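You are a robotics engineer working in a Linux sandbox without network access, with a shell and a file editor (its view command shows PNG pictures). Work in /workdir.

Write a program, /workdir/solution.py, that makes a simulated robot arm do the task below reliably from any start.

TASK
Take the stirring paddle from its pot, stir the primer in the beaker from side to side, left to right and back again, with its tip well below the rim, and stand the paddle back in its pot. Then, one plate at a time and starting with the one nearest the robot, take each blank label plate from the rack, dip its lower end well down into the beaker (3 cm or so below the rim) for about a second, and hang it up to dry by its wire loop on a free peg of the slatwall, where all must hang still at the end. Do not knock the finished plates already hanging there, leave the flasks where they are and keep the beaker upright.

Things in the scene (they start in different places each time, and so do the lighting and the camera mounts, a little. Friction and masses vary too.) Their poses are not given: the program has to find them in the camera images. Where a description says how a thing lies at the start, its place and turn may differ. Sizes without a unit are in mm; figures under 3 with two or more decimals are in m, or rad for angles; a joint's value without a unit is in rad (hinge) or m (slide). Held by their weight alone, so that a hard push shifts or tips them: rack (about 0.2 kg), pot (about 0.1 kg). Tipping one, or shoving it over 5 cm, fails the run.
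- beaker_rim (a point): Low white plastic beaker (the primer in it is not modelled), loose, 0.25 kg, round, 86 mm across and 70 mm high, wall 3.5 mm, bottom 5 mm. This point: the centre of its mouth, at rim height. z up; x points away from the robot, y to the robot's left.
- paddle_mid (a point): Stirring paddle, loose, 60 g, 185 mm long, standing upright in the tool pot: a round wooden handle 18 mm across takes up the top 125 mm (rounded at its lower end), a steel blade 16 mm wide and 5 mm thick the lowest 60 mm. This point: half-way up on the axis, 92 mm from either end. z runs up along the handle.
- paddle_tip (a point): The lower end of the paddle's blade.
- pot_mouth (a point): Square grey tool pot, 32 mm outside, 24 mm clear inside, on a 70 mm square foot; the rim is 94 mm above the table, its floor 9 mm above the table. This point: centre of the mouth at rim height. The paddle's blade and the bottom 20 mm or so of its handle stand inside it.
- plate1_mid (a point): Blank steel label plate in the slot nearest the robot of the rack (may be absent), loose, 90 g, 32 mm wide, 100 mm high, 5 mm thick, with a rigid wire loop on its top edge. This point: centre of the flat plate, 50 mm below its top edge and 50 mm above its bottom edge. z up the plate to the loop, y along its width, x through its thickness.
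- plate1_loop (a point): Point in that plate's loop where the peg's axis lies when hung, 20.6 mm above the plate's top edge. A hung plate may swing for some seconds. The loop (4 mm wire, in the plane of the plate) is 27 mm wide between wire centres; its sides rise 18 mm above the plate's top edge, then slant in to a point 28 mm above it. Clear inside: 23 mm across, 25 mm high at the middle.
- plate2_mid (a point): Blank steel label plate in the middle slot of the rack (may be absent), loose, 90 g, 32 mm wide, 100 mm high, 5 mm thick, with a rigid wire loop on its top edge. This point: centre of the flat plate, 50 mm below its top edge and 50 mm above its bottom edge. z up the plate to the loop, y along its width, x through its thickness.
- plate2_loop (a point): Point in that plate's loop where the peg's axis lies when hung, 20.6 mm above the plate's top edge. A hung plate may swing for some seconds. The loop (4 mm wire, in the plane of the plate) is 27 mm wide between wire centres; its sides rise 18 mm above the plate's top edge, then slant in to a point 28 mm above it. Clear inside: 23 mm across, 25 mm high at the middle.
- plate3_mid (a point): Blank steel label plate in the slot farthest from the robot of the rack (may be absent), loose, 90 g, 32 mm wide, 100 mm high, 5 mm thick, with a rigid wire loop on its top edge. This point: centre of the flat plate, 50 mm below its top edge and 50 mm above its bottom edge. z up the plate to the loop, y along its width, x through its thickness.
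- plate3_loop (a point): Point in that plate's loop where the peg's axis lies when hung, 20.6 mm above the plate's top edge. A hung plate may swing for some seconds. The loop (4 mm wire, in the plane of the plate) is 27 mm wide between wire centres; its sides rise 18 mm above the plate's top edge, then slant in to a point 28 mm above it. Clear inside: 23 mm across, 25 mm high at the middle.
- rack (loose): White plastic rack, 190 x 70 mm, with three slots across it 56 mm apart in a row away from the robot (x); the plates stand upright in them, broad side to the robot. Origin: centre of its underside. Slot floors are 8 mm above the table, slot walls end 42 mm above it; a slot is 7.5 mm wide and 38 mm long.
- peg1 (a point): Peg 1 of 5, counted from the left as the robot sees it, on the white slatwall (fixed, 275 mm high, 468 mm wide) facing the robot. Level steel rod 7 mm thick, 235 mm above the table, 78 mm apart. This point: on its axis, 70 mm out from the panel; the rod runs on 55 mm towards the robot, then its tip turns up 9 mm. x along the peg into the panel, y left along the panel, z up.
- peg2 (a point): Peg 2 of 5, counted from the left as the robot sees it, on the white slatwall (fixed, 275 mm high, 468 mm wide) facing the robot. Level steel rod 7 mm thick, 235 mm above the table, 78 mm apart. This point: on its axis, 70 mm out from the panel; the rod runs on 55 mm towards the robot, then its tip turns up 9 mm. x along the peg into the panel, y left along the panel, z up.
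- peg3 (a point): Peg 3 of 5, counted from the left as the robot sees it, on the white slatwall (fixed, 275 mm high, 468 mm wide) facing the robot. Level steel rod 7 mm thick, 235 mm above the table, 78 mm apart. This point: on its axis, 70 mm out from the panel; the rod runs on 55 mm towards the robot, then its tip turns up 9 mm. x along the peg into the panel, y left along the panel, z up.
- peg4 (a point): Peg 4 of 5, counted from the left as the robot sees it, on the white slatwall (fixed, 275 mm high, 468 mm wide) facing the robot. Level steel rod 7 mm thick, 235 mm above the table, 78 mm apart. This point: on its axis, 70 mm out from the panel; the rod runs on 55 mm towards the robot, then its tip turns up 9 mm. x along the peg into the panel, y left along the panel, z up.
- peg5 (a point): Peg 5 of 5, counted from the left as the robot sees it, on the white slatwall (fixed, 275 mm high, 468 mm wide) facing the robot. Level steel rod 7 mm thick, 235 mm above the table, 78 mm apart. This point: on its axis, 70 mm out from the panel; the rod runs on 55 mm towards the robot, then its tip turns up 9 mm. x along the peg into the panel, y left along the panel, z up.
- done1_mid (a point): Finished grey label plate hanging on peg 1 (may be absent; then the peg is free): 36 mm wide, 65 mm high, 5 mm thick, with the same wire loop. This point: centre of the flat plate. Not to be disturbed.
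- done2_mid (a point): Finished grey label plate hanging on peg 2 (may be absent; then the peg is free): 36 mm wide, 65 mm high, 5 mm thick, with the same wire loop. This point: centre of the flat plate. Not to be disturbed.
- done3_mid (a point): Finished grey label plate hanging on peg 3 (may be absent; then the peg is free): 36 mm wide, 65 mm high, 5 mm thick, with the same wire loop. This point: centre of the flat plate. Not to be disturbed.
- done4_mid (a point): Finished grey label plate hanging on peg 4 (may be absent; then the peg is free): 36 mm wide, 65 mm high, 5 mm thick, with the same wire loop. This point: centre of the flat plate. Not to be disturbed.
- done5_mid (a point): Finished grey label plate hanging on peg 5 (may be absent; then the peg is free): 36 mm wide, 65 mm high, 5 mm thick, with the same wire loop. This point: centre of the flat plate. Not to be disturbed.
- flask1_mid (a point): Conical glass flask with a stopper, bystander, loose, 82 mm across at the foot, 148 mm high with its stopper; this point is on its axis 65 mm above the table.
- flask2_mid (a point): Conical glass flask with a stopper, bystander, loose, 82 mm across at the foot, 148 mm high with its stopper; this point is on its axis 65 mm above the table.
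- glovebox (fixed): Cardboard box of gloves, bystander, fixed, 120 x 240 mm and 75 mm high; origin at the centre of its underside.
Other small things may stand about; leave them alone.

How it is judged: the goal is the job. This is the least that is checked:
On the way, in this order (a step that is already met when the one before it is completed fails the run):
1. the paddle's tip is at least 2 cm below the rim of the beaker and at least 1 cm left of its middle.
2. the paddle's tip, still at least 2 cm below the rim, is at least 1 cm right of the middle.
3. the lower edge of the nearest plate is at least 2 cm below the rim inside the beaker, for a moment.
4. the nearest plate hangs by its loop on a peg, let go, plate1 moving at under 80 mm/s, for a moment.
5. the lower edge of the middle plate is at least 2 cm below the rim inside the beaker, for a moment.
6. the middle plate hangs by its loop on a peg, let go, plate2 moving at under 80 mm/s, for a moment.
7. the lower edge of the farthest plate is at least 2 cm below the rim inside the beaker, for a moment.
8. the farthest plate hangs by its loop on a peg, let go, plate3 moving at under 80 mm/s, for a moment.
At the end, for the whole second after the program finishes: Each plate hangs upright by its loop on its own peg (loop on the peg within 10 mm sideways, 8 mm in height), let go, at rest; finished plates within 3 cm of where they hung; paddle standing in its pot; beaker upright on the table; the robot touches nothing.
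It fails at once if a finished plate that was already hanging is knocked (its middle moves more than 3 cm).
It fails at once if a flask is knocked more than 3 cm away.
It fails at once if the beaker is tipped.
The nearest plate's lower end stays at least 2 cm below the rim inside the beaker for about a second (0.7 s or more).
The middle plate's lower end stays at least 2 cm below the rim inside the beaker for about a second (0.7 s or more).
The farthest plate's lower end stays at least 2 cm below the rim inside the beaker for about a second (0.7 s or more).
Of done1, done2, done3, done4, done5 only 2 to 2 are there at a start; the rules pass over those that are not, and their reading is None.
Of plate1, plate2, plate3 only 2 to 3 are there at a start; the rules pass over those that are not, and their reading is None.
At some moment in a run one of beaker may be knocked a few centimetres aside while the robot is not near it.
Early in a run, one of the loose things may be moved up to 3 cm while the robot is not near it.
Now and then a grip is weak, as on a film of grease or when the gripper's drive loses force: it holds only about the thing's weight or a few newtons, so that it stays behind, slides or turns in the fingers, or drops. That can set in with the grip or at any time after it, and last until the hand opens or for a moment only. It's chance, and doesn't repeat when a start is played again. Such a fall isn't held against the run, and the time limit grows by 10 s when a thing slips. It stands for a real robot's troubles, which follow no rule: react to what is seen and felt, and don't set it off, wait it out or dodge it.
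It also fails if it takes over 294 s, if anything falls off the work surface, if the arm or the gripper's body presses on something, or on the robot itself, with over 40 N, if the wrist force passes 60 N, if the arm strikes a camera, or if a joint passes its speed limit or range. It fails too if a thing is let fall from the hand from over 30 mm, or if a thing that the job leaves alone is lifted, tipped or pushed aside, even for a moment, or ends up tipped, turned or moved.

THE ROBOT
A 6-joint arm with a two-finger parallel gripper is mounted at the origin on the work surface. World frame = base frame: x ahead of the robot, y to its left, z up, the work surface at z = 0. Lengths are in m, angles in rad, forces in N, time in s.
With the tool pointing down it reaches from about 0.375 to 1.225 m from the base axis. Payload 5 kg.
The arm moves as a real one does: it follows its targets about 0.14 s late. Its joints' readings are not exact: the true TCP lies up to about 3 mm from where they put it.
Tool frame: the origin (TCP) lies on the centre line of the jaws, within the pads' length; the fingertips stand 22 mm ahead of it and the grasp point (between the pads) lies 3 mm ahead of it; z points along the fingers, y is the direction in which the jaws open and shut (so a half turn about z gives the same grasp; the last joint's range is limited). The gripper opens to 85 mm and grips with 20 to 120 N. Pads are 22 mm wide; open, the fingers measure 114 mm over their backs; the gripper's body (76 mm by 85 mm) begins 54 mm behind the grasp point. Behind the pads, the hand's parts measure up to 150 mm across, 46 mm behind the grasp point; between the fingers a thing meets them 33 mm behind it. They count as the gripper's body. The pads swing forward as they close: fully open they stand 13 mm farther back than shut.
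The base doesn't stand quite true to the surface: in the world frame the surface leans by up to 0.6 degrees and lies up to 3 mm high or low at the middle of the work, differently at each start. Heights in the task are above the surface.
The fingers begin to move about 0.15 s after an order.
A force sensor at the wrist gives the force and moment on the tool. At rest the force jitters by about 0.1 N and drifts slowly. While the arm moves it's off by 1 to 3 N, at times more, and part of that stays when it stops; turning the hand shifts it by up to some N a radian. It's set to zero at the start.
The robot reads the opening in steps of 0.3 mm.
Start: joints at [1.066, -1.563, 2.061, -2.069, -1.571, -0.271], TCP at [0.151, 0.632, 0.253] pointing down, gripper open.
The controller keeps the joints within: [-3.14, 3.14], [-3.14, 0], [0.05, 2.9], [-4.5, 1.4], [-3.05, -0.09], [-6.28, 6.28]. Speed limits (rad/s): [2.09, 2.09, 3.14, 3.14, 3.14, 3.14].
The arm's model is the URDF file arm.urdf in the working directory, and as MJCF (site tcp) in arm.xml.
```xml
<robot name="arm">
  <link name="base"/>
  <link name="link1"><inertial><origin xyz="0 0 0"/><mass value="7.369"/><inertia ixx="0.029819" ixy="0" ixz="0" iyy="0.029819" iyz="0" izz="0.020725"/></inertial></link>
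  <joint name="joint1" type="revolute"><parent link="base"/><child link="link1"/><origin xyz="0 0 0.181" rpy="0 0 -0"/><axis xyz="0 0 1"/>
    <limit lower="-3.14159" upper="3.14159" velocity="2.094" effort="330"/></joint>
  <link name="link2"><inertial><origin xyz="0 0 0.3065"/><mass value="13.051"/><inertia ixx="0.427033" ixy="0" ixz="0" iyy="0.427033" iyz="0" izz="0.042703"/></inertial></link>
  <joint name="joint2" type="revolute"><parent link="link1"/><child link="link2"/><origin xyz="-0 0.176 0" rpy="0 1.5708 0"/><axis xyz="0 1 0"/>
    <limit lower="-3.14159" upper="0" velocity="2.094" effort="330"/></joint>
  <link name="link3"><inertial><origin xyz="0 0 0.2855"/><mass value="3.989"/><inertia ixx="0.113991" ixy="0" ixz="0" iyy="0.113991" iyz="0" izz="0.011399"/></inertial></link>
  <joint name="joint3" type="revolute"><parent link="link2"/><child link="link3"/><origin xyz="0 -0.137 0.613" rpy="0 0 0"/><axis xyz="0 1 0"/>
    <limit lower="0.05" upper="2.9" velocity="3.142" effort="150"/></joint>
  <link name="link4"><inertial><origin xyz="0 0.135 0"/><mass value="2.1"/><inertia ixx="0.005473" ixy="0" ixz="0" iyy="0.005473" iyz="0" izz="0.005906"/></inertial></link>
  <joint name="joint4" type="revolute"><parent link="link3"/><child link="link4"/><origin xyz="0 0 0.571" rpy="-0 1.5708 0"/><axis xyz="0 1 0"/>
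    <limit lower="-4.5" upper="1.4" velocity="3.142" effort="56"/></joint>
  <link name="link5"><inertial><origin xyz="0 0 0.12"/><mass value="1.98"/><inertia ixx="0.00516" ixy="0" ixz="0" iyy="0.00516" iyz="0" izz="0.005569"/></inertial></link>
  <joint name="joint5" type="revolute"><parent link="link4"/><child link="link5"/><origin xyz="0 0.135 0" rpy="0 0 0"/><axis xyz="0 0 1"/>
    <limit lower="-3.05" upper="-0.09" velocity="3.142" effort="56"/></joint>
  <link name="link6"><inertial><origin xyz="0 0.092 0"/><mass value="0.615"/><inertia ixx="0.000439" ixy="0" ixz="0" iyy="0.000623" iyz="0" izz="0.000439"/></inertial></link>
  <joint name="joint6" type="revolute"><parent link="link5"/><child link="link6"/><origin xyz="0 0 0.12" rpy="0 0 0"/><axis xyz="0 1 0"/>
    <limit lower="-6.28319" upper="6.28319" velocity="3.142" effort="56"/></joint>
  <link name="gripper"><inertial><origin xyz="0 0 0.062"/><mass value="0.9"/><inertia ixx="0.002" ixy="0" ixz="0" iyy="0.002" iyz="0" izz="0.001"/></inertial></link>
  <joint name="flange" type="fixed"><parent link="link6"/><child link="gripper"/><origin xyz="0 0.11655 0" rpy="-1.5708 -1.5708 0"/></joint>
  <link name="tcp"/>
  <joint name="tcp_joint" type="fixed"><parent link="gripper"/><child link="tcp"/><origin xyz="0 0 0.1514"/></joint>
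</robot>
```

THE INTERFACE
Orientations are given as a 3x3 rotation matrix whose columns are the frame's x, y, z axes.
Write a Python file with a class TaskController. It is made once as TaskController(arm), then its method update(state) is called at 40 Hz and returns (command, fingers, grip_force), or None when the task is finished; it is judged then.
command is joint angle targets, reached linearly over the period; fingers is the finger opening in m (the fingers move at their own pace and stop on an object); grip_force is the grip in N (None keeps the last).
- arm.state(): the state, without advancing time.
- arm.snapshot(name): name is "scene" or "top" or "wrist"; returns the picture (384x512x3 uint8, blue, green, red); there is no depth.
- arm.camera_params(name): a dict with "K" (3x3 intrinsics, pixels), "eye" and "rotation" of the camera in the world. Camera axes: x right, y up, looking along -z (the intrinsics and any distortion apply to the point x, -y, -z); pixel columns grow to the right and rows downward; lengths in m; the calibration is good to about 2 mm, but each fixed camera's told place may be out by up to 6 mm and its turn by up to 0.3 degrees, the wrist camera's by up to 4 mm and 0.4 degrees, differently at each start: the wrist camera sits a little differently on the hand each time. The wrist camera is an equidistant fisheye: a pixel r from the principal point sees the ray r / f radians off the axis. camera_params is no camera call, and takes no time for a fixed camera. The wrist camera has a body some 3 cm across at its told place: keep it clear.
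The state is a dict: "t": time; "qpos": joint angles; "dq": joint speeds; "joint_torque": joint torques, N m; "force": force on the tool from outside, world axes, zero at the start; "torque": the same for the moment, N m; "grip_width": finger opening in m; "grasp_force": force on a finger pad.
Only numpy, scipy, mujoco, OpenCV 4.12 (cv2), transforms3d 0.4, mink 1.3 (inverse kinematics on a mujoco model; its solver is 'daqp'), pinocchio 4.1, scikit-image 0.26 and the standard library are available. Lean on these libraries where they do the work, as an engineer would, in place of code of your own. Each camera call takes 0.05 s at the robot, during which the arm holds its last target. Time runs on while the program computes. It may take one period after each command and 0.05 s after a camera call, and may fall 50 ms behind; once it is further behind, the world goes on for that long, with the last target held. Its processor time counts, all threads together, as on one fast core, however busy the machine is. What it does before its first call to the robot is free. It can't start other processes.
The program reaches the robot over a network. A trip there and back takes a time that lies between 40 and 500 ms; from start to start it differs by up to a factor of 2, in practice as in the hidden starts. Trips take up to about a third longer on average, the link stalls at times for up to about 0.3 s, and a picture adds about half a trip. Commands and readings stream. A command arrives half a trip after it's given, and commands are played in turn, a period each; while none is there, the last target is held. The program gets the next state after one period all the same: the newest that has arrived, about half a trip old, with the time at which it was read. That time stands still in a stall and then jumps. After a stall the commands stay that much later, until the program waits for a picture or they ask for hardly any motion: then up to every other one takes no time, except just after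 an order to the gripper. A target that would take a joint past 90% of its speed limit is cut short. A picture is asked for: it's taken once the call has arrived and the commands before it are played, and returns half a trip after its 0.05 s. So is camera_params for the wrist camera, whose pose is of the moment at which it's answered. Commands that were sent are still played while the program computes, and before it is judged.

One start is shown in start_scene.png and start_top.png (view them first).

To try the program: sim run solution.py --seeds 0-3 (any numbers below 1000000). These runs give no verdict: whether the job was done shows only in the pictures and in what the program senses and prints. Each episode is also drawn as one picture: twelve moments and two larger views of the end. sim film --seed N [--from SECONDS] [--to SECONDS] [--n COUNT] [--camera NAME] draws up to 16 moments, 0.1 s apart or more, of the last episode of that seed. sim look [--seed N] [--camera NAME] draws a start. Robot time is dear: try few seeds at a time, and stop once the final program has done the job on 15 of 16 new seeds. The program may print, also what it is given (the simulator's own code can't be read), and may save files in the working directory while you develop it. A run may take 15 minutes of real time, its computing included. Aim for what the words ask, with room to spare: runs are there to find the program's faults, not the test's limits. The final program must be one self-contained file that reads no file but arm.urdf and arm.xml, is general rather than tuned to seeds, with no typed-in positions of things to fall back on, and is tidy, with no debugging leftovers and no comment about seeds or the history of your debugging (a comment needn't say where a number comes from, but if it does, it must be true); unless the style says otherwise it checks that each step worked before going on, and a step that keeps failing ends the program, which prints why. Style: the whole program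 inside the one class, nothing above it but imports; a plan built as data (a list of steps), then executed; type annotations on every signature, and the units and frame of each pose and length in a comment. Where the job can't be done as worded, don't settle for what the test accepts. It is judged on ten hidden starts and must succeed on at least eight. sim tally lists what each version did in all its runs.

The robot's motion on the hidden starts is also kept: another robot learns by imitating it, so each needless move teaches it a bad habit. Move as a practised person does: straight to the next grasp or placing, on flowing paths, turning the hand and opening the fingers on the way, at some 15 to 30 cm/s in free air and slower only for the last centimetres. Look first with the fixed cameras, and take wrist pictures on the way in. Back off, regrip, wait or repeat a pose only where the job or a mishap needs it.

View /workdir/start_scene.png

View /workdir/start_top.png

```bash
cd /workdir; ls -la; cat arm.xml; sim --help; nproc; python -V
```

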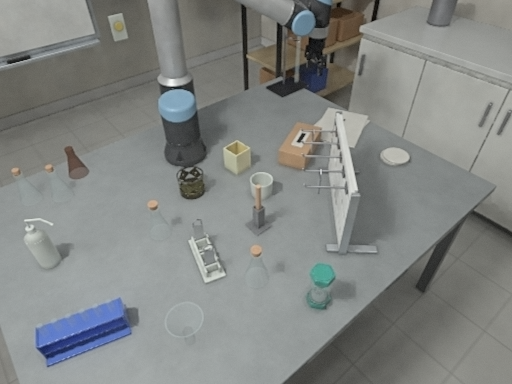

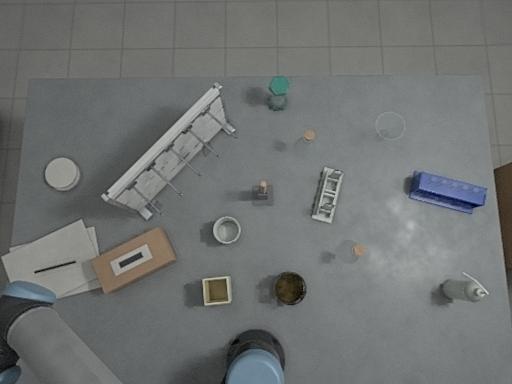

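```text
total 512
drwxr-xr-x  3 agent agent   4096 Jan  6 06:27 .
drwxr-xr-x 23 root  root    4096 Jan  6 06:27 ..
-rw-r--r--  1 agent agent   2861 Jan  1  1970 arm.urdf
-rw-r--r--  1 agent agent   1916 Jan  1  1970 arm.xml
drwxr-xr-x  2 agent agent   4096 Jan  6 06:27 pics
-rw-r--r--  1 agent agent 246809 Jan  1  1970 start_scene.png
-rw-r--r--  1 agent agent 252280 Jan  1  1970 start_top.png
<mujoco model="arm">
  <compiler angle="radian" eulerseq="XYZ"/>
  <worldbody>
    <body name="link1" pos="0 0 0.181" euler="0 0 -0">
      <joint name="joint1" axis="0 0 1" range="-3.14159 3.14159" armature="7.38"/>
      <inertial pos="0 0 0" mass="7.369" fullinertia="0.029819 0.029819 0.020725 0 0 0"/>
      <body name="link2" pos="-0 0.176 0" euler="0 1.5708 0">
        <joint name="joint2" axis="0 1 0" range="-3.14159 0" armature="7.38"/>
        <inertial pos="0 0 0.3065" mass="13.051" fullinertia="0.427033 0.427033 0.042703 0 0 0"/>
        <body name="link3" pos="0 -0.137 0.613" euler="0 0 0">
          <joint name="joint3" axis="0 1 0" range="0.05 2.9" armature="2.77"/>
          <inertial pos="0 0 0.2855" mass="3.989" fullinertia="0.113991 0.113991 0.011399 0 0 0"/>
          <body name="link4" pos="0 0 0.571" euler="-0 1.5708 0">
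            <joint name="joint4" axis="0 1 0" range="-4.5 1.4" armature="0.847"/>
            <inertial pos="0 0.135 0" mass="2.1" fullinertia="0.005473 0.005473 0.005906 0 0 0"/>
            <body name="link5" pos="0 0.135 0" euler="0 0 0">
              <joint name="joint5" axis="0 0 1" range="-3.05 -0.09" armature="0.839"/>
              <inertial pos="0 0 0.12" mass="1.98" fullinertia="0.00516 0.00516 0.005569 0 0 0"/>
              <body name="link6" pos="0 0 0.12" euler="0 0 0">
                <joint name="joint6" axis="0 1 0" range="-6.28319 6.28319" armature="0.833"/>
                <inertial pos="0 0.092 0" mass="0.615" fullinertia="0.000439 0.000623 0.000439 0 0 0"/>
                <body name="gripper" pos="0 0.11655 0" euler="-1.5708 -1.5708 0">
                  <inertial pos="0 0 0.062" mass="0.9" diaginertia="0.002 0.002 0.001"/>
                  <site name="tcp" pos="0 0 0.1514"/>
                </body>
              </body>
            </body>
          </body>
        </body>
      </body>
    </body>
  </worldbody>
</mujoco>usage: sim [-h] {run,look,film,tally} ...

positional arguments:
  {run,look,film,tally}

options:
  -h, --help            show this help message and exit
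4
Python 3.13.15
```

```bash
cd /workdir; for c in run look film tally; do sim $c --help; done; ls pics; sim tally; pip list 2>/dev/null
```

```bash
cd /workdir; time sim look --seed 1; ls pics; sim look --seed 1 --camera wrist;  sim look --seed 1 --camera top; ls pics
```

```text
usage: sim run [-h] [--seeds SEEDS] [--film] program

positional arguments:
  program

options:
  -h, --help     show this help message and exit
  --seeds SEEDS
  --film
usage: sim look [-h] [--seed SEED] [--camera CAMERA]

options:
  -h, --help       show this help message and exit
  --seed SEED
  --camera CAMERA
usage: sim film [-h] [--seed SEED] [--from START] [--to STOP] [--n N]
                [--camera CAMERA]

options:
  -h, --help       show this help message and exit
  --seed SEED
  --from START
  --to STOP
  --n N
  --camera CAMERA
usage: sim tally [-h] [program]

positional arguments:
  program

options:
  -h, --help  show this help message and exit
no runs yet
```

```text
picture: /workdir/pics/look_1.png
look_1.png
picture: /workdir/pics/look_2.png
picture: /workdir/pics/look_3.png
look_1.png
look_2.png
look_3.png

real	0m2.998s
user	0m0.026s
sys	0m0.009s
```

View /workdir/pics/look_1.png

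View /workdir/pics/look_2.png

View /workdir/pics/look_3.png

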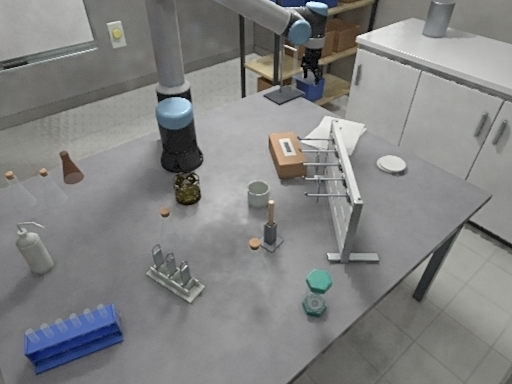

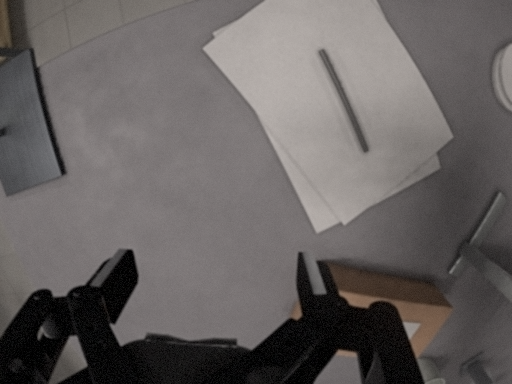

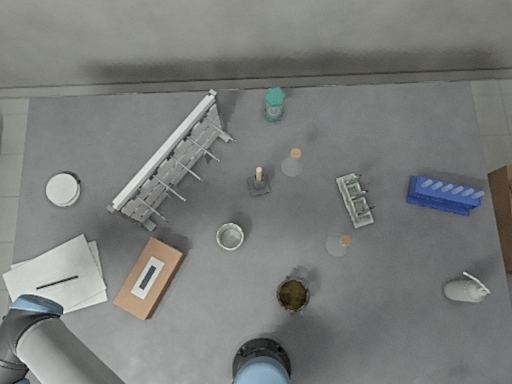

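```bash
cd /workdir; mkdir -p data dev; cat > dev/cap.py <<'E'
import numpy as np, pickle, time, os
class TaskController:
    def __init__(s, arm):
        s.arm=arm
        d={}
        for n in ('top','scene','wrist'):
            t0=arm.state()['t']
            d[n]=arm.snapshot(n); t1=arm.state()['t']
            d[n+'_p']=arm.camera_params(n)
            print(n,t0,t1,arm.state()['t'],d[n+'_p'])
        d['top2']=arm.snapshot('top'); d['scene2']=arm.snapshot('scene')
        d['state']=arm.state(); print(d['state'])
        pickle.dump(d,open('/workdir/data/cap_%d.pkl'%(time.time()*1000),'wb'))
    def update(s,state): return None
E
time sim run dev/cap.py --seeds 0-1; ls data pics
```

```text
seed 0: ran (1.95 s)
  peaks (forces smoothed over 0.04 s; joint_speed as a share of its limit): {'wrist_N': 0.04, 'joint_speed': 0.0}
  printed:
    top 0.0 0.0917 0.0917 {'K': array([[369.60003838,   0.        , 255.90989332],
           [  0.        , 369.60003838, 198.77441318],
           [  0.        ,   0.        ,   1.        ]]), 'eye': array([ 0.28586769, -0.01488753,  1.27205854]), 'rotation': array([[-0.02513458,  0.97685683, -0.21241229],
           [-0.99965372, -0.02621577, -0.00227472],
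           [-0.00779063,  0.21228156,  0.97717749]])}
    scene 0.0917 0.2 0.2 {'K': array([[369.13264622,   0.        , 257.99933168],
           [  0.        , 369.13264622, 192.80922936],
           [  0.        ,   0.        ,   1.        ]]), 'eye': array([ 1.24332928, -0.58946765,  1.01837196]), 'rotation': array([[ 0.62716789, -0.53139394,  0.56945669],
           [ 0.77885473,  0.42152047, -0.46444139],
           [ 0.00676369,  0.73480676,  0.67824278]])}
    wrist 0.2 0.35 0.4083 {'K': array([[297.31863964,   0.        , 255.36737011],
           [  0.        , 297.31863964, 191.82934433],
           [  0.        ,   0.        ,   1.        ]]), 'eye': array([0.1897083 , 0.70704872, 0.37333638]), 'rotation': array([[ 9.72758601e-01,  2.19778506e-01,  7.37435597e-02],
           [-2.31820312e-01,  9.22526964e-01,  3.08550390e-01],
           [-2.17678560e-04, -3.17240301e-01,  9.48345161e-01]])}
    {'t': 0.625, 'qpos': array([ 1.06599949, -1.56330221,  2.06120193, -2.06879873, -1.57080058,
           -0.27100409]), 'dq': array([ 7.43834501e-04, -3.66923936e-04,  6.12187462e-04,  1.33729147e-05,
           -5.47162717e-05, -1.85991049e-04]), 'joint_torque': array([ 3.54819013e-02, -4.27744076e+01, -4.13212868e+01, -4.09572559e+00,
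           -1.38937359e-02,  1.31078774e-03]), 'force': array([-0.08049261, -0.01498507, -0.05111421]), 'torque': array([ 0.00557873,  0.00041145, -0.00536913]), 'grasp_force': 0.0, 'grip_width': 0.08544900000000001}
seed 1: ran (1.92 s)
  peaks (forces smoothed over 0.04 s; joint_speed as a share of its limit): {'wrist_N': 0.03, 'joint_speed': 0.0}
  printed:
    top 0.0 0.1 0.1 {'K': array([[369.60003838,   0.        , 255.90989332],
           [  0.        , 369.60003838, 198.77441318],
           [  0.        ,   0.        ,   1.        ]]), 'eye': array([0.27883971, 0.00347332, 1.29238762]), 'rotation': array([[-3.97056280e-02,  9.76416693e-01, -2.12211936e-01],
           [-9.99172755e-01, -4.06666725e-02, -1.64157114e-04],
           [-8.79023902e-03,  2.12029866e-01,  9.77223653e-01]])}
    scene 0.1 0.2083 0.2083 {'K': array([[369.13264622,   0.        , 257.99933168],
           [  0.        , 369.13264622, 192.80922936],
           [  0.        ,   0.        ,   1.        ]]), 'eye': array([ 1.25403501, -0.60466894,  0.9748779 ]), 'rotation': array([[ 0.64148766, -0.50320852,  0.57902916],
           [ 0.76713086,  0.41886199, -0.48586509],
           [ 0.00195814,  0.75586759,  0.65472158]])}
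    wrist 0.2083 0.325 0.3667 {'K': array([[297.31863964,   0.        , 255.36737011],
           [  0.        , 297.31863964, 191.82934433],
           [  0.        ,   0.        ,   1.        ]]), 'eye': array([0.18970566, 0.70704905, 0.37332993]), 'rotation': array([[ 9.72758612e-01,  2.19778356e-01,  7.37438645e-02],
           [-2.31820266e-01,  9.22526905e-01,  3.08550603e-01],
           [-2.17954907e-04, -3.17240578e-01,  9.48345068e-01]])}
    {'t': 0.6, 'qpos': array([ 1.065998  , -1.56330295,  2.06120465, -2.06879924, -1.57080238,
           -0.2710068 ]), 'dq': array([ 0.00011716, -0.000384  , -0.00060025,  0.00025462, -0.00033523,
            0.00017786]), 'joint_torque': array([-4.63474102e-01, -4.20754795e+01, -4.15231469e+01, -4.11601456e+00,
           -2.52825201e-02,  1.37630603e-03]), 'force': array([-0.00968016, -0.05864995,  0.05643594]), 'torque': array([-0.0026491 , -0.00883363,  0.00475923]), 'grasp_force': 0.0, 'grip_width': 0.08544900000000001}
2 run
data:
cap_1799216868118.pkl
cap_1799216868537.pkl

pics:
look_1.png
look_2.png
look_3.png

real	0m5.026s
user	0m0.039s
sys	0m0.008s
```

```bash
cd /workdir; sed -i '/print(n,t0/d; s/; print(d\[.state.\])//' dev/cap.py; sim run dev/cap.py --seeds 2-23 | grep -c ran; cd data; i=0; for f in $(ls cap_1*.pkl | sort); do mv $f s$i.pkl; i=$((i+1)); done; ls; cd ..
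cat > dev/mont.py <<'E'
import pickle,cv2,numpy as np
for n in ('top','scene'):
  for k in range(2):
    ims=[]
    for i in range(12*k,12*k+12):
        im=pickle.load(open(f'data/s{i}.pkl','rb'))[n].copy(); cv2.putText(im,str(i),(5,20),0,.7,(0,0,255),2); ims.append(im)
    cv2.imwrite(f'pics/m_{n}{k}.png',np.vstack([np.hstack(ims[j:j+4]) for j in (0,4,8)]))
E
python dev/mont.py
```

View /workdir/pics/m_top0.png

View /workdir/pics/m_scene0.png

View /workdir/pics/m_top1.png

```text
22
s0.pkl
s1.pkl
s10.pkl
s11.pkl
s12.pkl
s13.pkl
s14.pkl
s15.pkl
s16.pkl
s17.pkl
s18.pkl
s19.pkl
s2.pkl
s20.pkl
s21.pkl
s22.pkl
s23.pkl
s3.pkl
s4.pkl
s5.pkl
s6.pkl
s7.pkl
s8.pkl
s9.pkl
```

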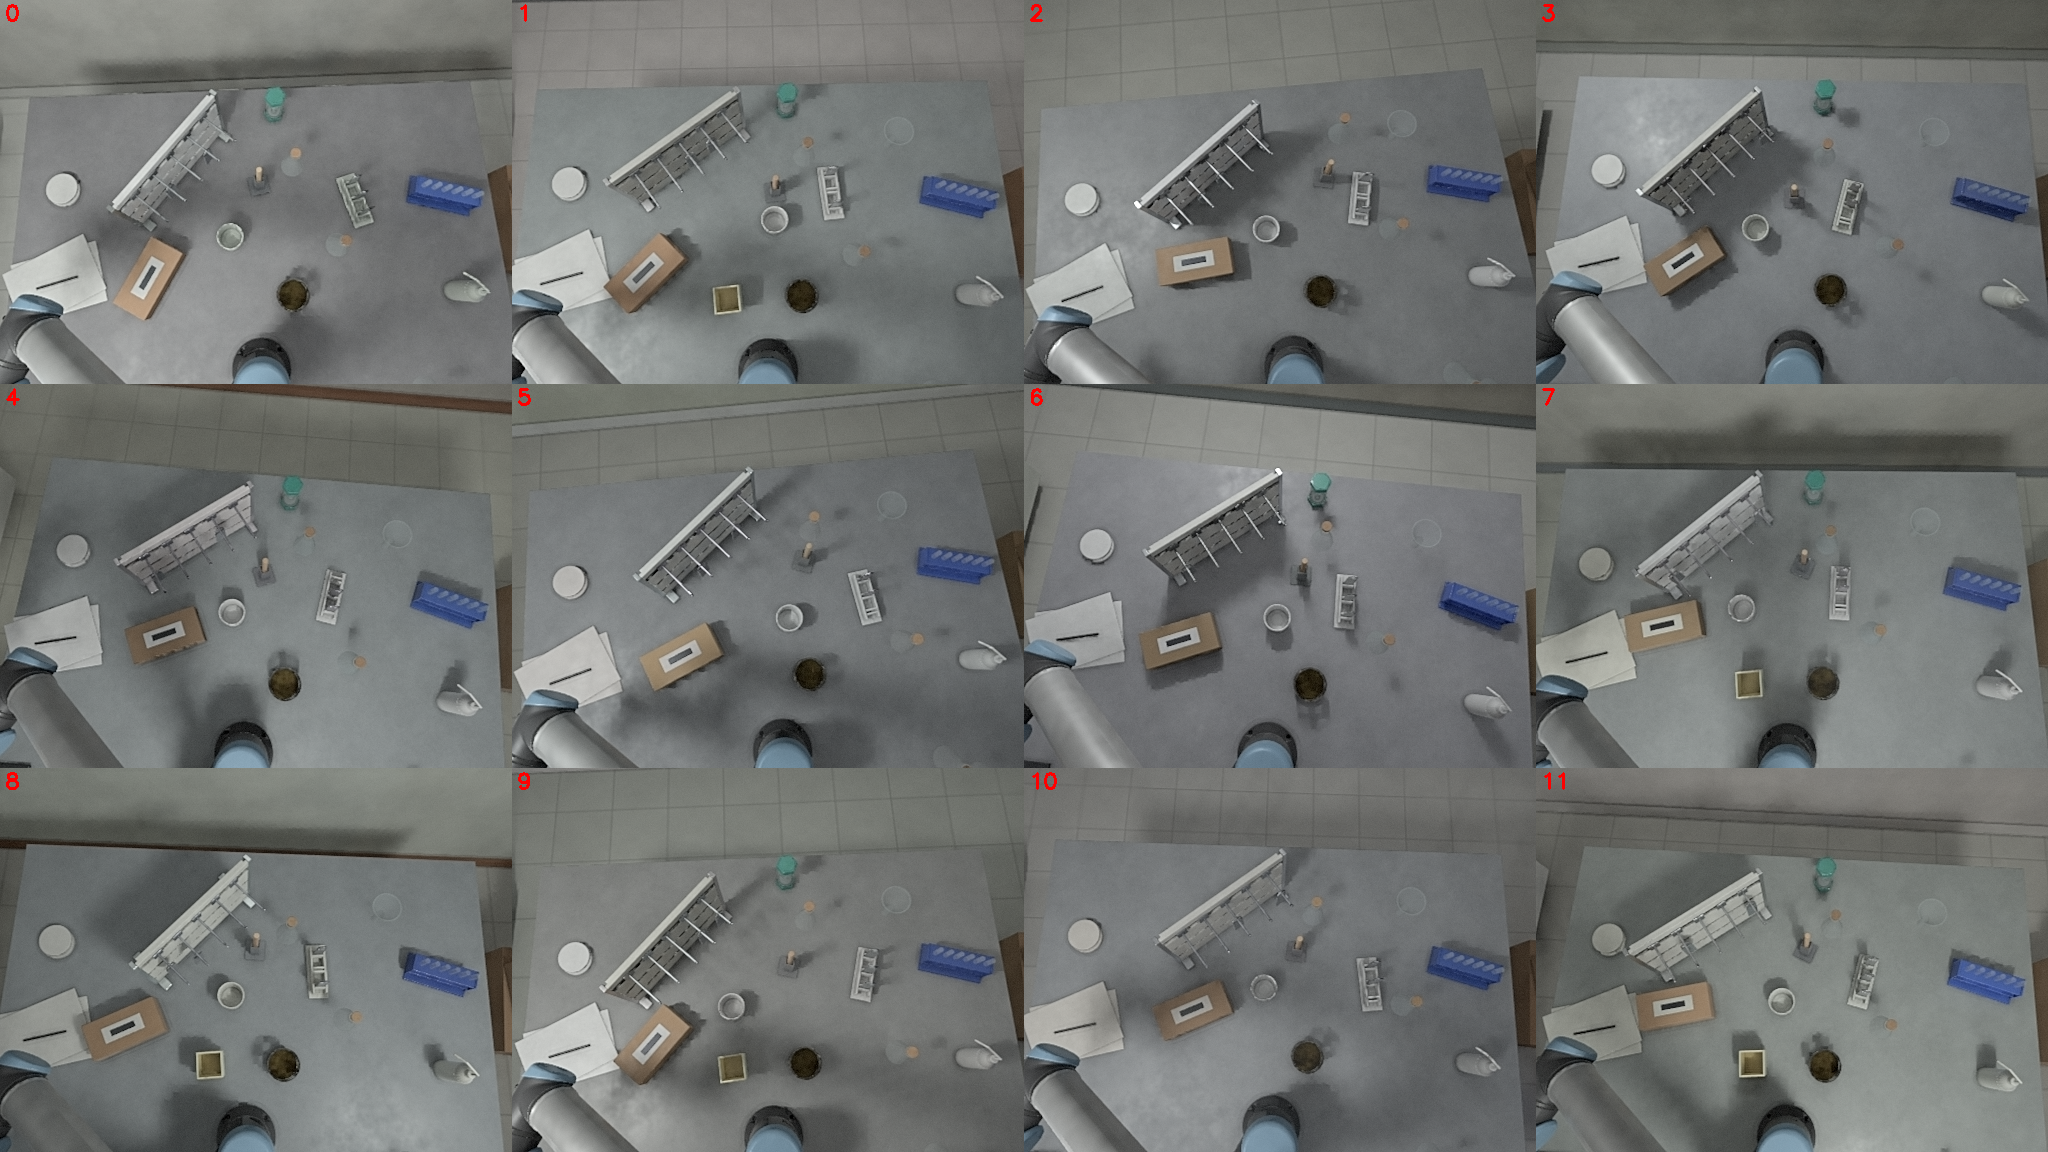

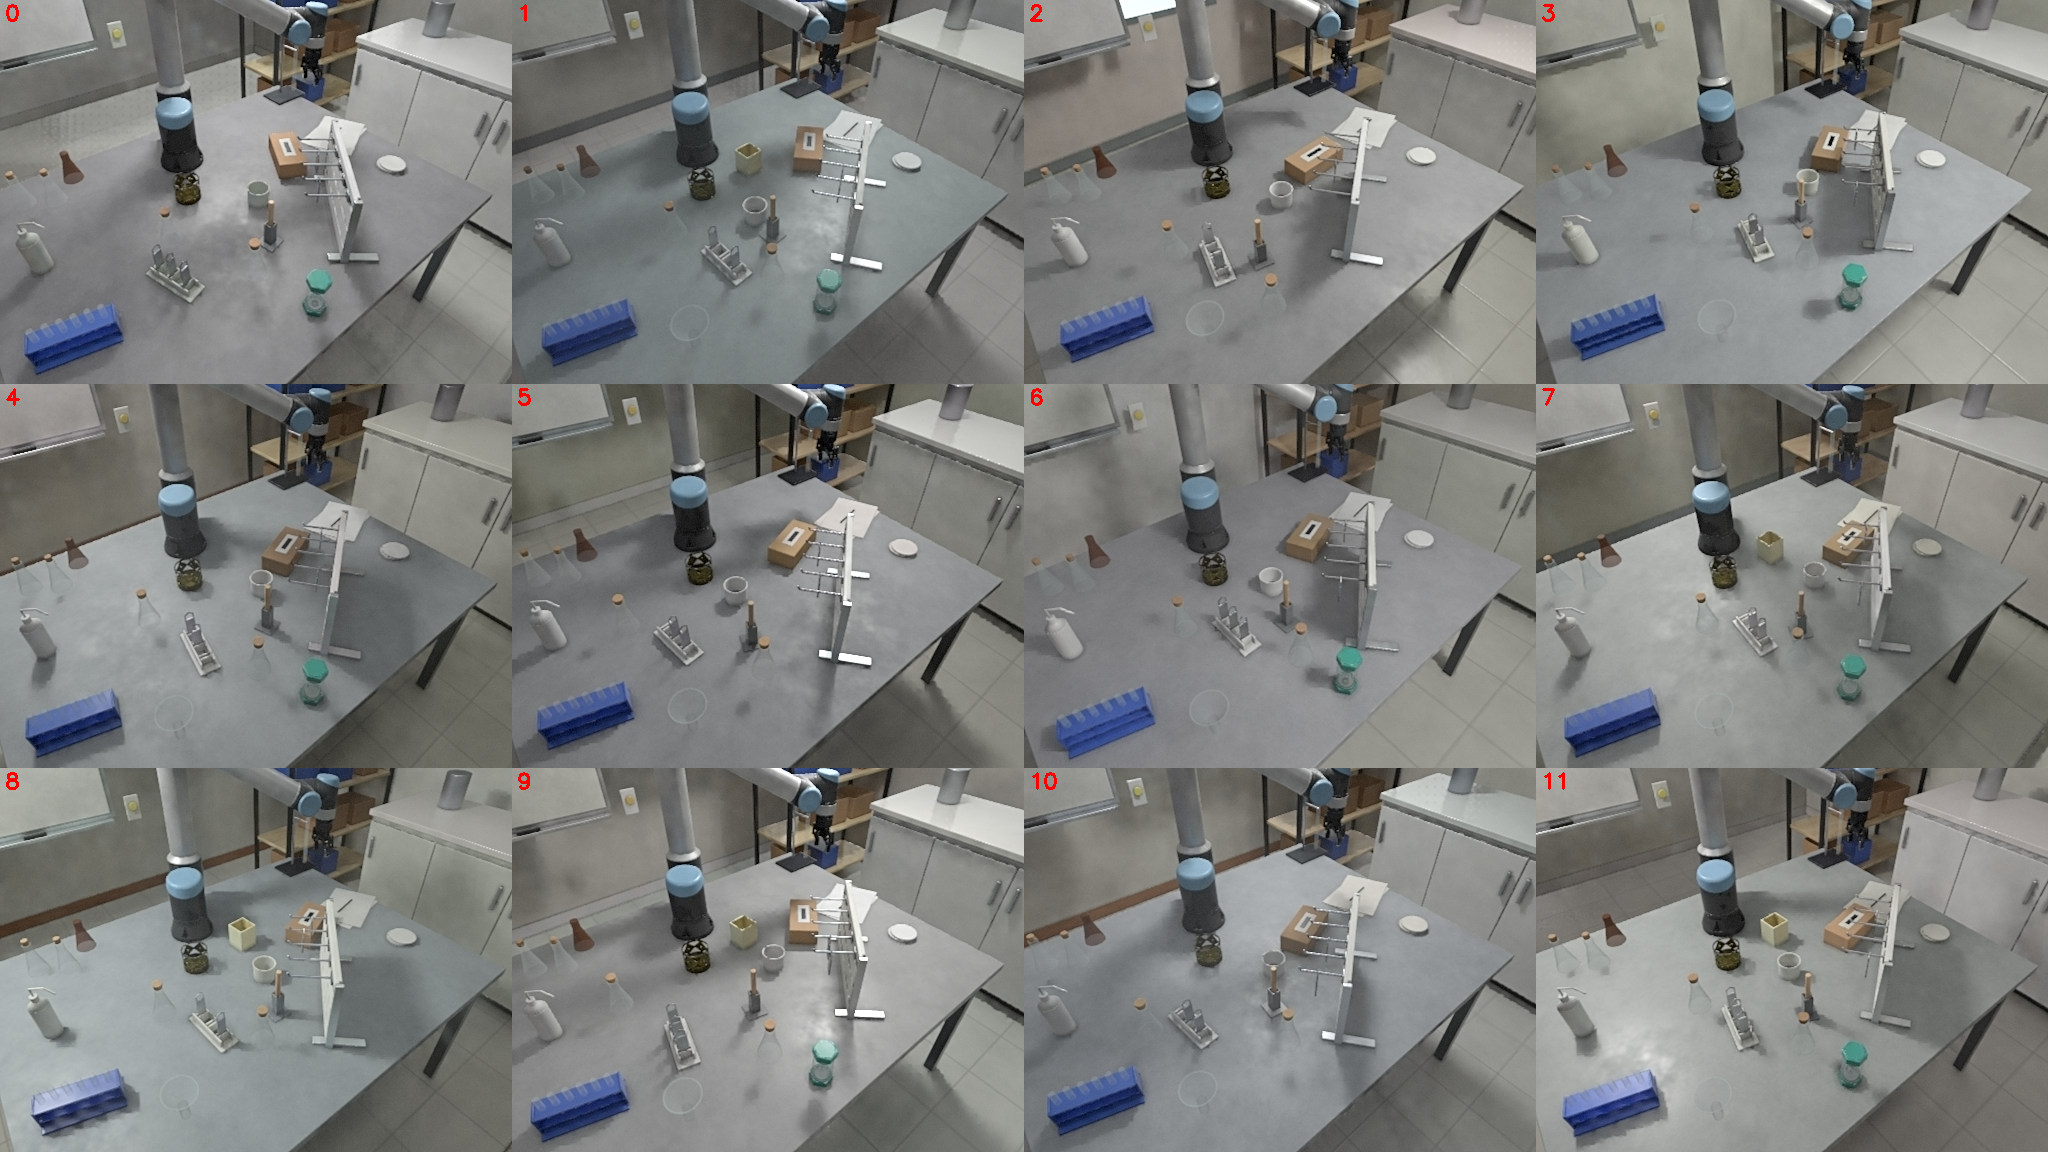

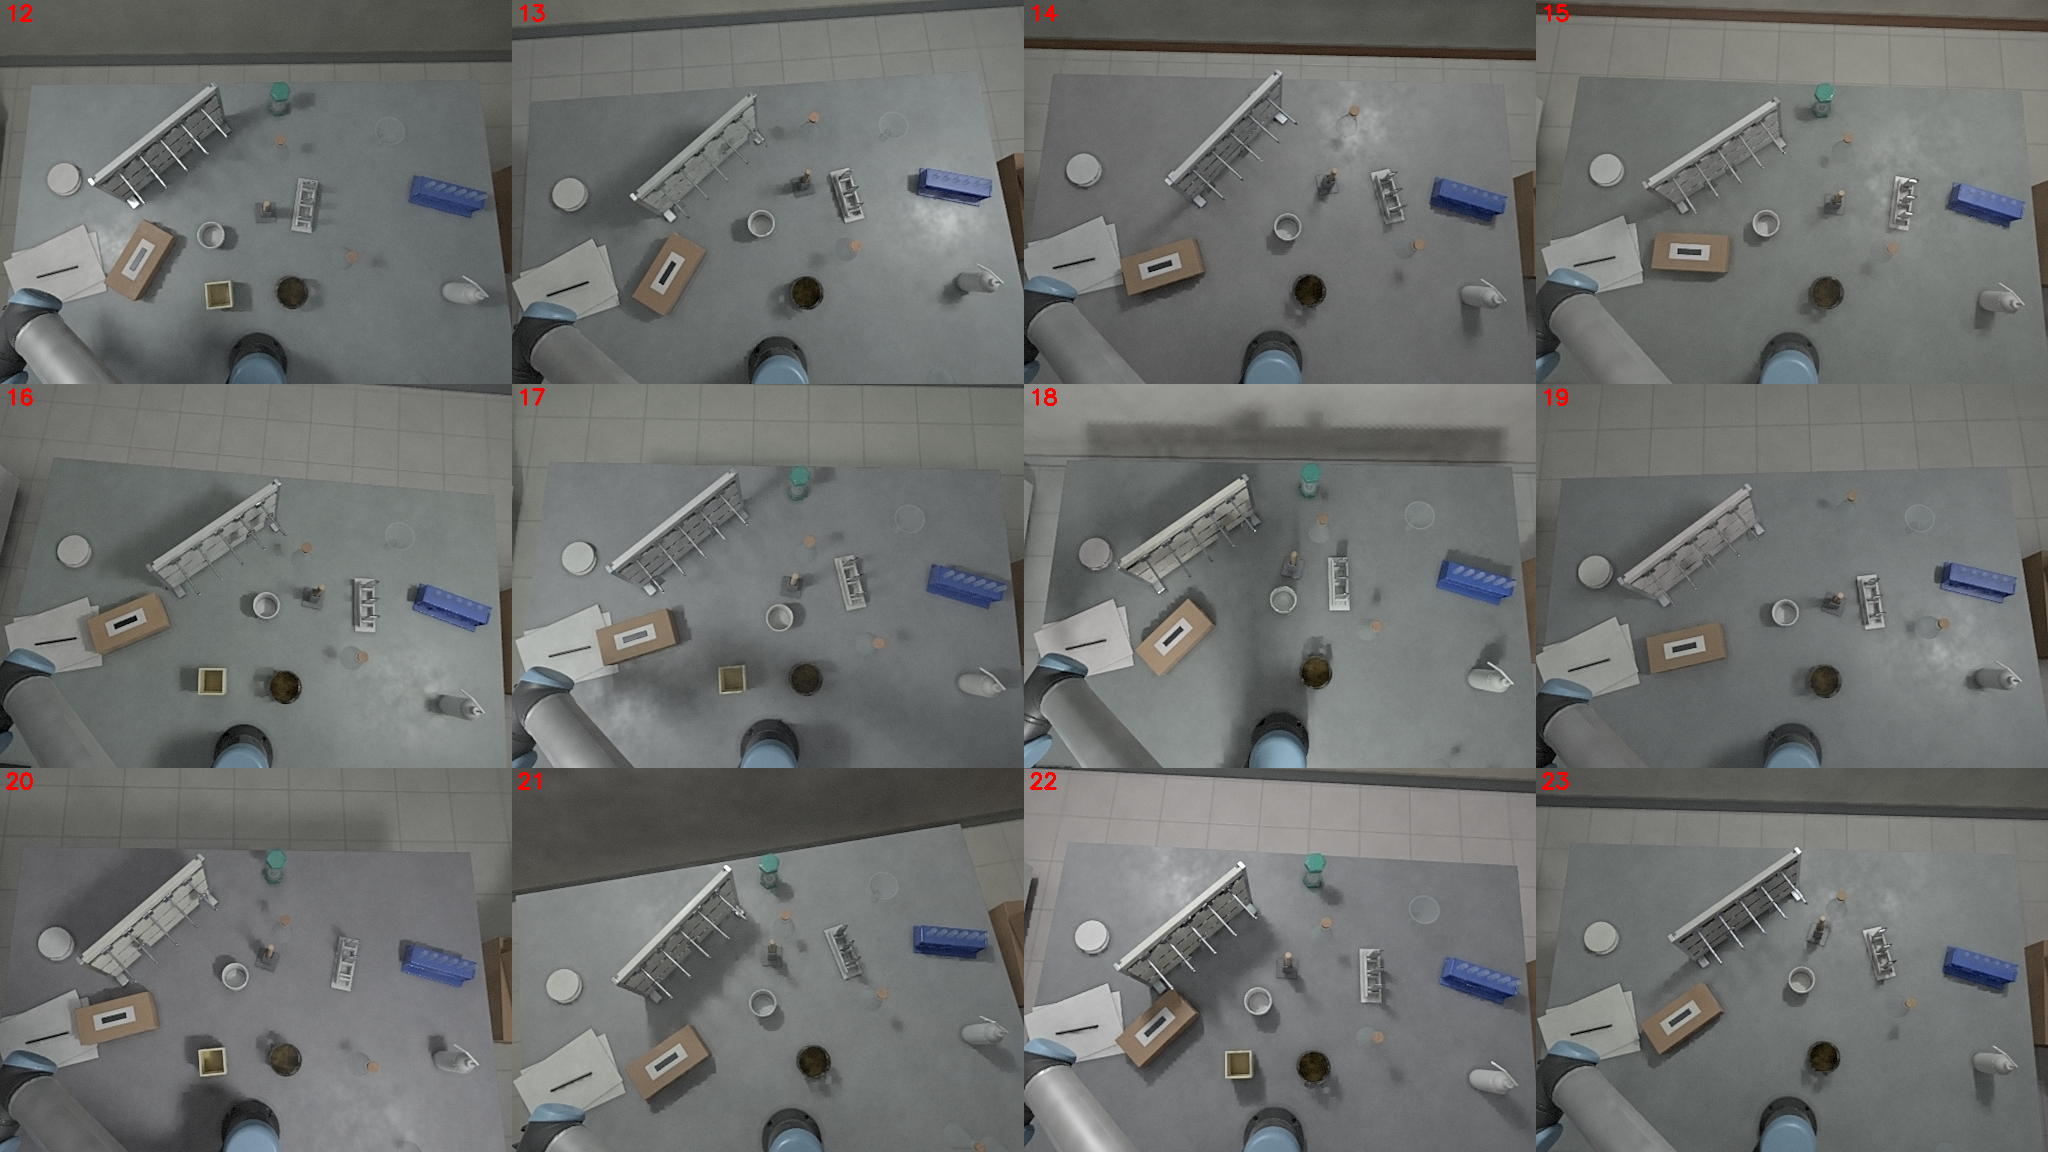

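```bash
cd /workdir; cat > dev/z.py <<'E'
import pickle,cv2,numpy as np
r=[]
for i in (0,4):
    d=pickle.load(open(f'data/s{i}.pkl','rb'))
    r.append(np.hstack([cv2.resize(d['top'][80:260,100:390],None,fx=4,fy=4,interpolation=cv2.INTER_CUBIC),cv2.resize(d['scene'][120:300,140:380],None,fx=4,fy=4,interpolation=cv2.INTER_CUBIC)]))
cv2.imwrite('pics/z.png',np.vstack(r))
E
python dev/z.py
```

View /workdir/pics/z.png

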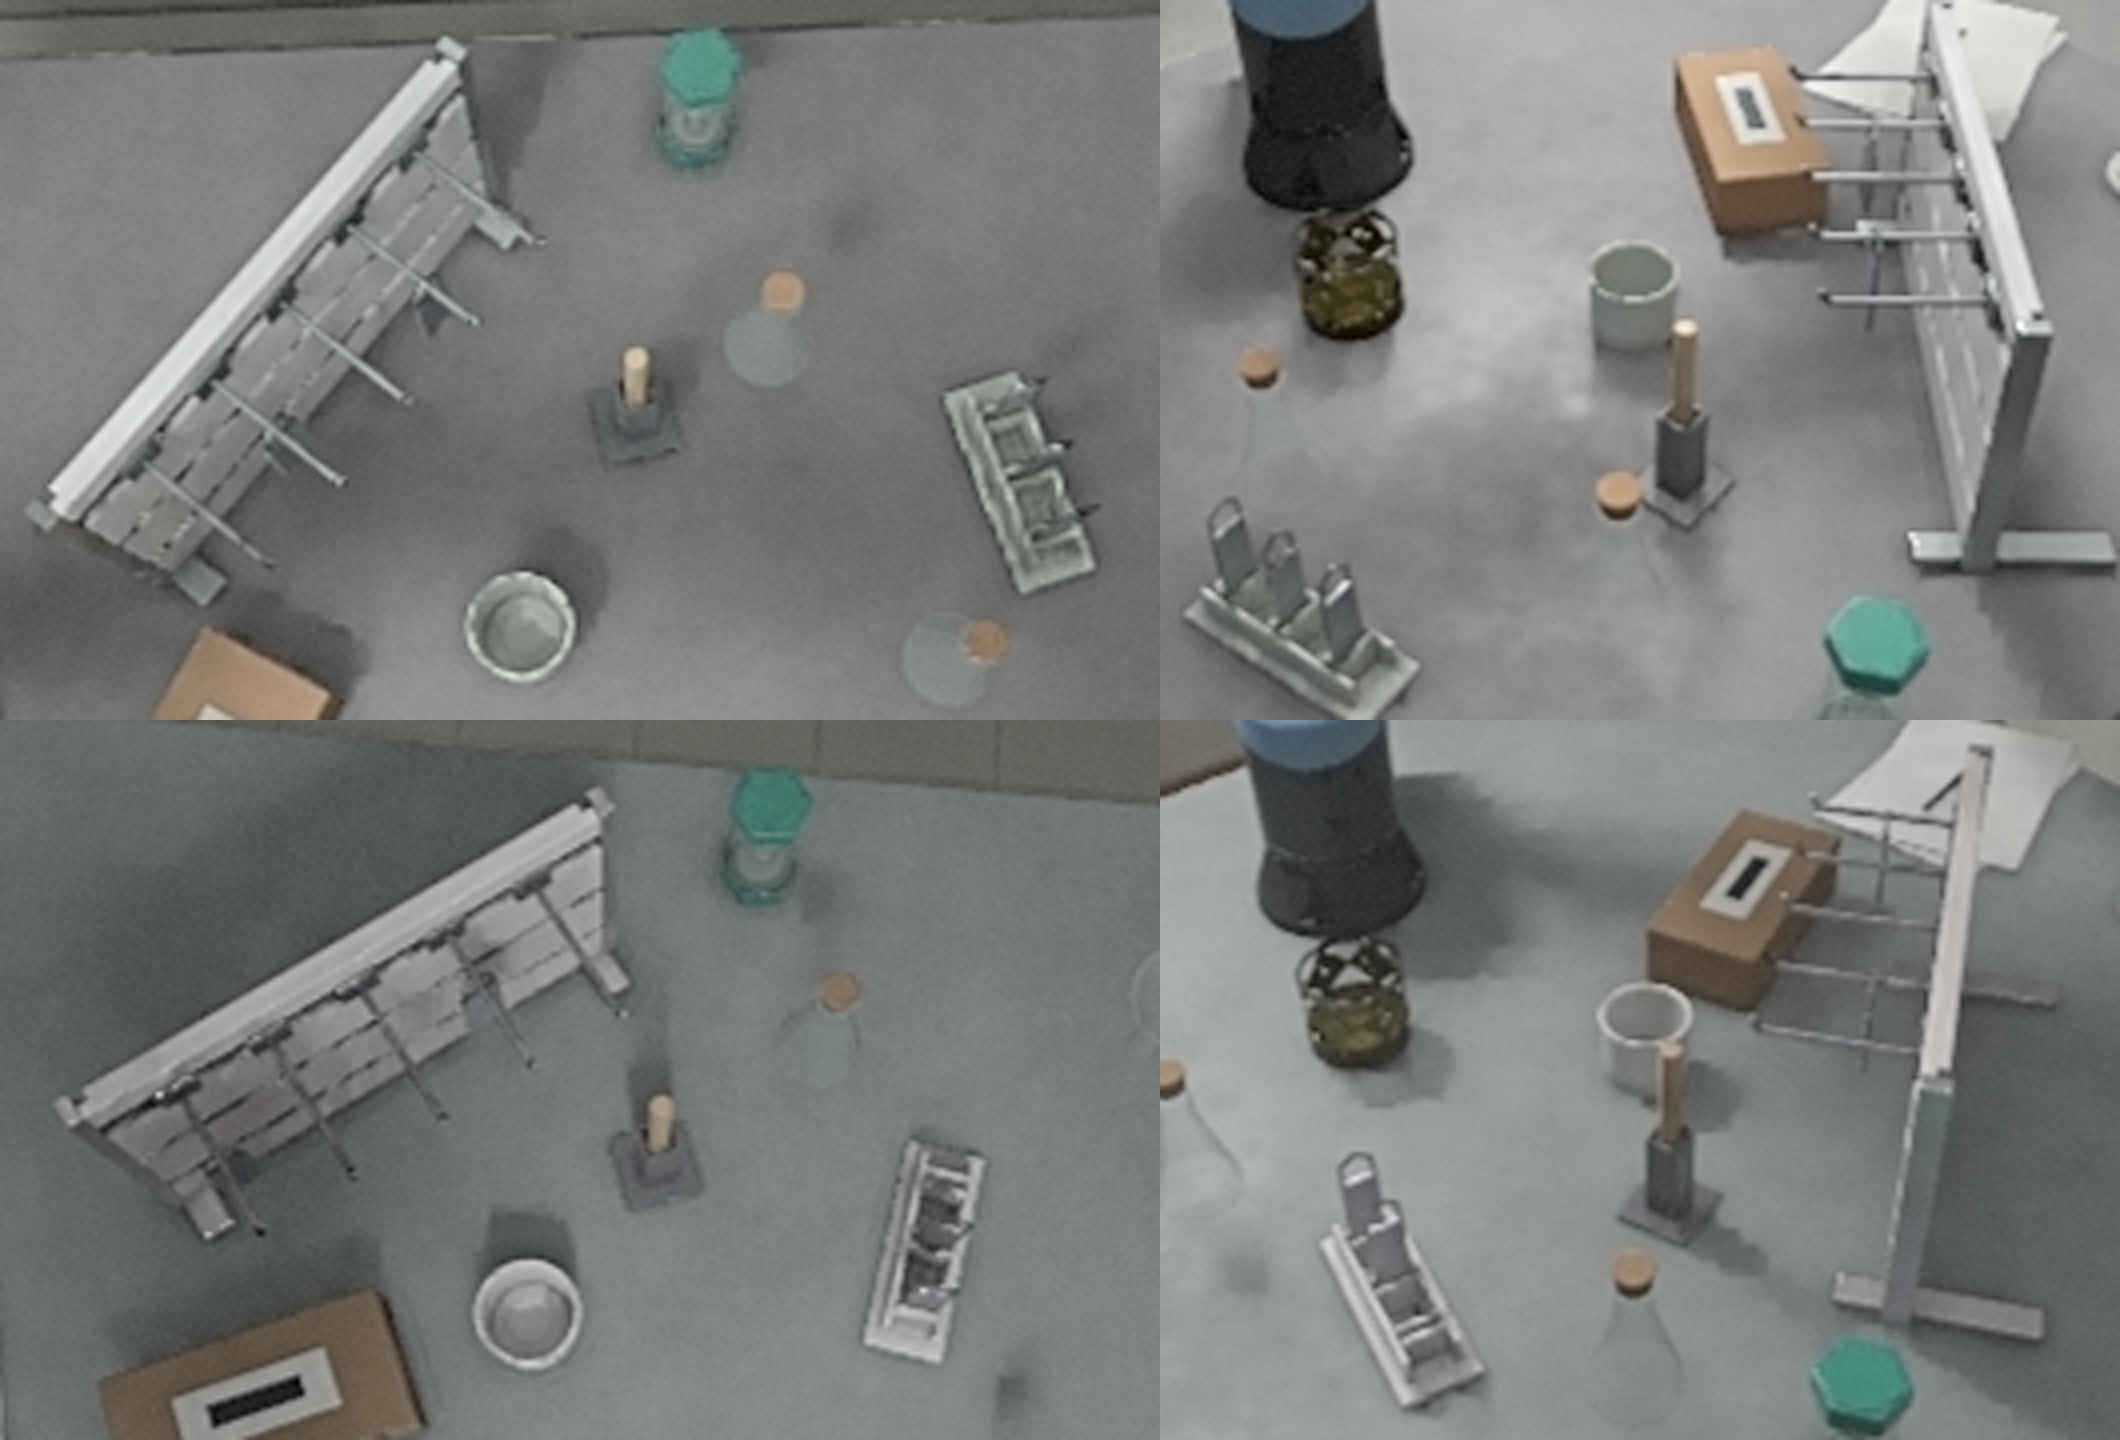

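```bash
cd /workdir; cat > dev/w.py <<'E'
import pickle,cv2,numpy as np,mujoco
np.set_printoptions(precision=4,suppress=True)
m=mujoco.MjModel.from_xml_path('arm.xml');dd=mujoco.MjData(m)
ims=[]
for i in range(24):
    d=pickle.load(open(f'data/s{i}.pkl','rb'))
    dd.qpos[:]=d['state']['qpos'];mujoco.mj_kinematics(m,dd)
    R=dd.site_xmat[0].reshape(3,3);p=dd.site_xpos[0];c=d['wrist_p']
    if i==0: print(R,R.T@c['rotation'],c.keys())
    print(i,R.T@(c['eye']-p),d['state']['t'],d['top_p']['K'][0,0],c['K'][0,0],np.std(d['top'].astype(float)-d['top2'])/1.41)
    ims.append(cv2.convertScaleAbs(d['wrist'][220:],alpha=1.8))
cv2.imwrite('pics/z.png',np.vstack([np.hstack(ims[j:j+3]) for j in range(0,12,3)]))
E
python dev/w.py
```

View /workdir/pics/z.png

```text
[[ 0.2317  0.9728  0.0001]
 [ 0.9728 -0.2317  0.0001]
 [ 0.0001  0.     -1.    ]] [[-0.0002  0.9483  0.3173]
 [ 1.      0.0001  0.0003]
 [ 0.0003  0.3173 -0.9483]] dict_keys(['K', 'eye', 'rotation'])
0 [ 0.0818  0.0207 -0.12  ] 0.6 369.60003837662947 297.3186396354542 1.7697249377796662
1 [ 0.0818  0.0207 -0.12  ] 0.625 369.60003837662947 297.3186396354542 1.7859796679016156
2 [ 0.0818  0.0207 -0.12  ] 0.6083 369.60003837662947 297.3186396354542 1.896703858245999
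3 [ 0.0818  0.0207 -0.12  ] 0.6833 369.60003837662947 297.3186396354542 1.919975505083645
4 [ 0.0818  0.0207 -0.12  ] 0.5917 369.60003837662947 297.3186396354542 1.9268897228288868
5 [ 0.0818  0.0207 -0.12  ] 0.6083 369.60003837662947 297.3186396354542 1.9300792726771319
6 [ 0.0818  0.0207 -0.12  ] 0.5917 369.60003837662947 297.3186396354542 1.8864817010514048
7 [ 0.0818  0.0207 -0.12  ] 0.5917 369.60003837662947 297.3186396354542 1.896789748884444
8 [ 0.0818  0.0207 -0.12  ] 0.6417 369.60003837662947 297.3186396354542 1.913055170617498
9 [ 0.0818  0.0207 -0.12  ] 0.5917 369.60003837662947 297.3186396354542 1.8670446271623802
10 [ 0.0818  0.0207 -0.12  ] 0.5917 369.60003837662947 297.3186396354542 1.906136757571141
11 [ 0.0818  0.0207 -0.12  ] 0.5917 369.60003837662947 297.3186396354542 1.86925860775167
12 [ 0.0818  0.0207 -0.12  ] 0.6333 369.60003837662947 297.3186396354542 2.003159503776501
13 [ 0.0818  0.0207 -0.12  ] 0.6167 369.60003837662947 297.3186396354542 1.9128161393329999
14 [ 0.0818  0.0207 -0.12  ] 0.5833 369.60003837662947 297.3186396354542 2.0402307022226163
15 [ 0.0818  0.0207 -0.12  ] 0.5917 369.60003837662947 297.3186396354542 1.850953554314975
16 [ 0.0818  0.0207 -0.12  ] 0.6 369.60003837662947 297.3186396354542 1.8745872349610064
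17 [ 0.0818  0.0207 -0.12  ] 0.5917 369.60003837662947 297.3186396354542 1.8627472362363227
18 [ 0.0818  0.0207 -0.12  ] 0.7167 369.60003837662947 297.3186396354542 1.8627069428592247
19 [ 0.0818  0.0207 -0.12  ] 0.7417 369.60003837662947 297.3186396354542 1.9228655952758975
20 [ 0.0818  0.0207 -0.12  ] 0.6583 369.60003837662947 297.3186396354542 1.9248604273296537
21 [ 0.0818  0.0207 -0.12  ] 0.6167 369.60003837662947 297.3186396354542 2.012509749469679
22 [ 0.0818  0.0207 -0.12  ] 0.7083 369.60003837662947 297.3186396354542 1.8001347502590037
23 [ 0.0818  0.0207 -0.12  ] 0.6583 369.60003837662947 297.3186396354542 1.9804886864628726
```

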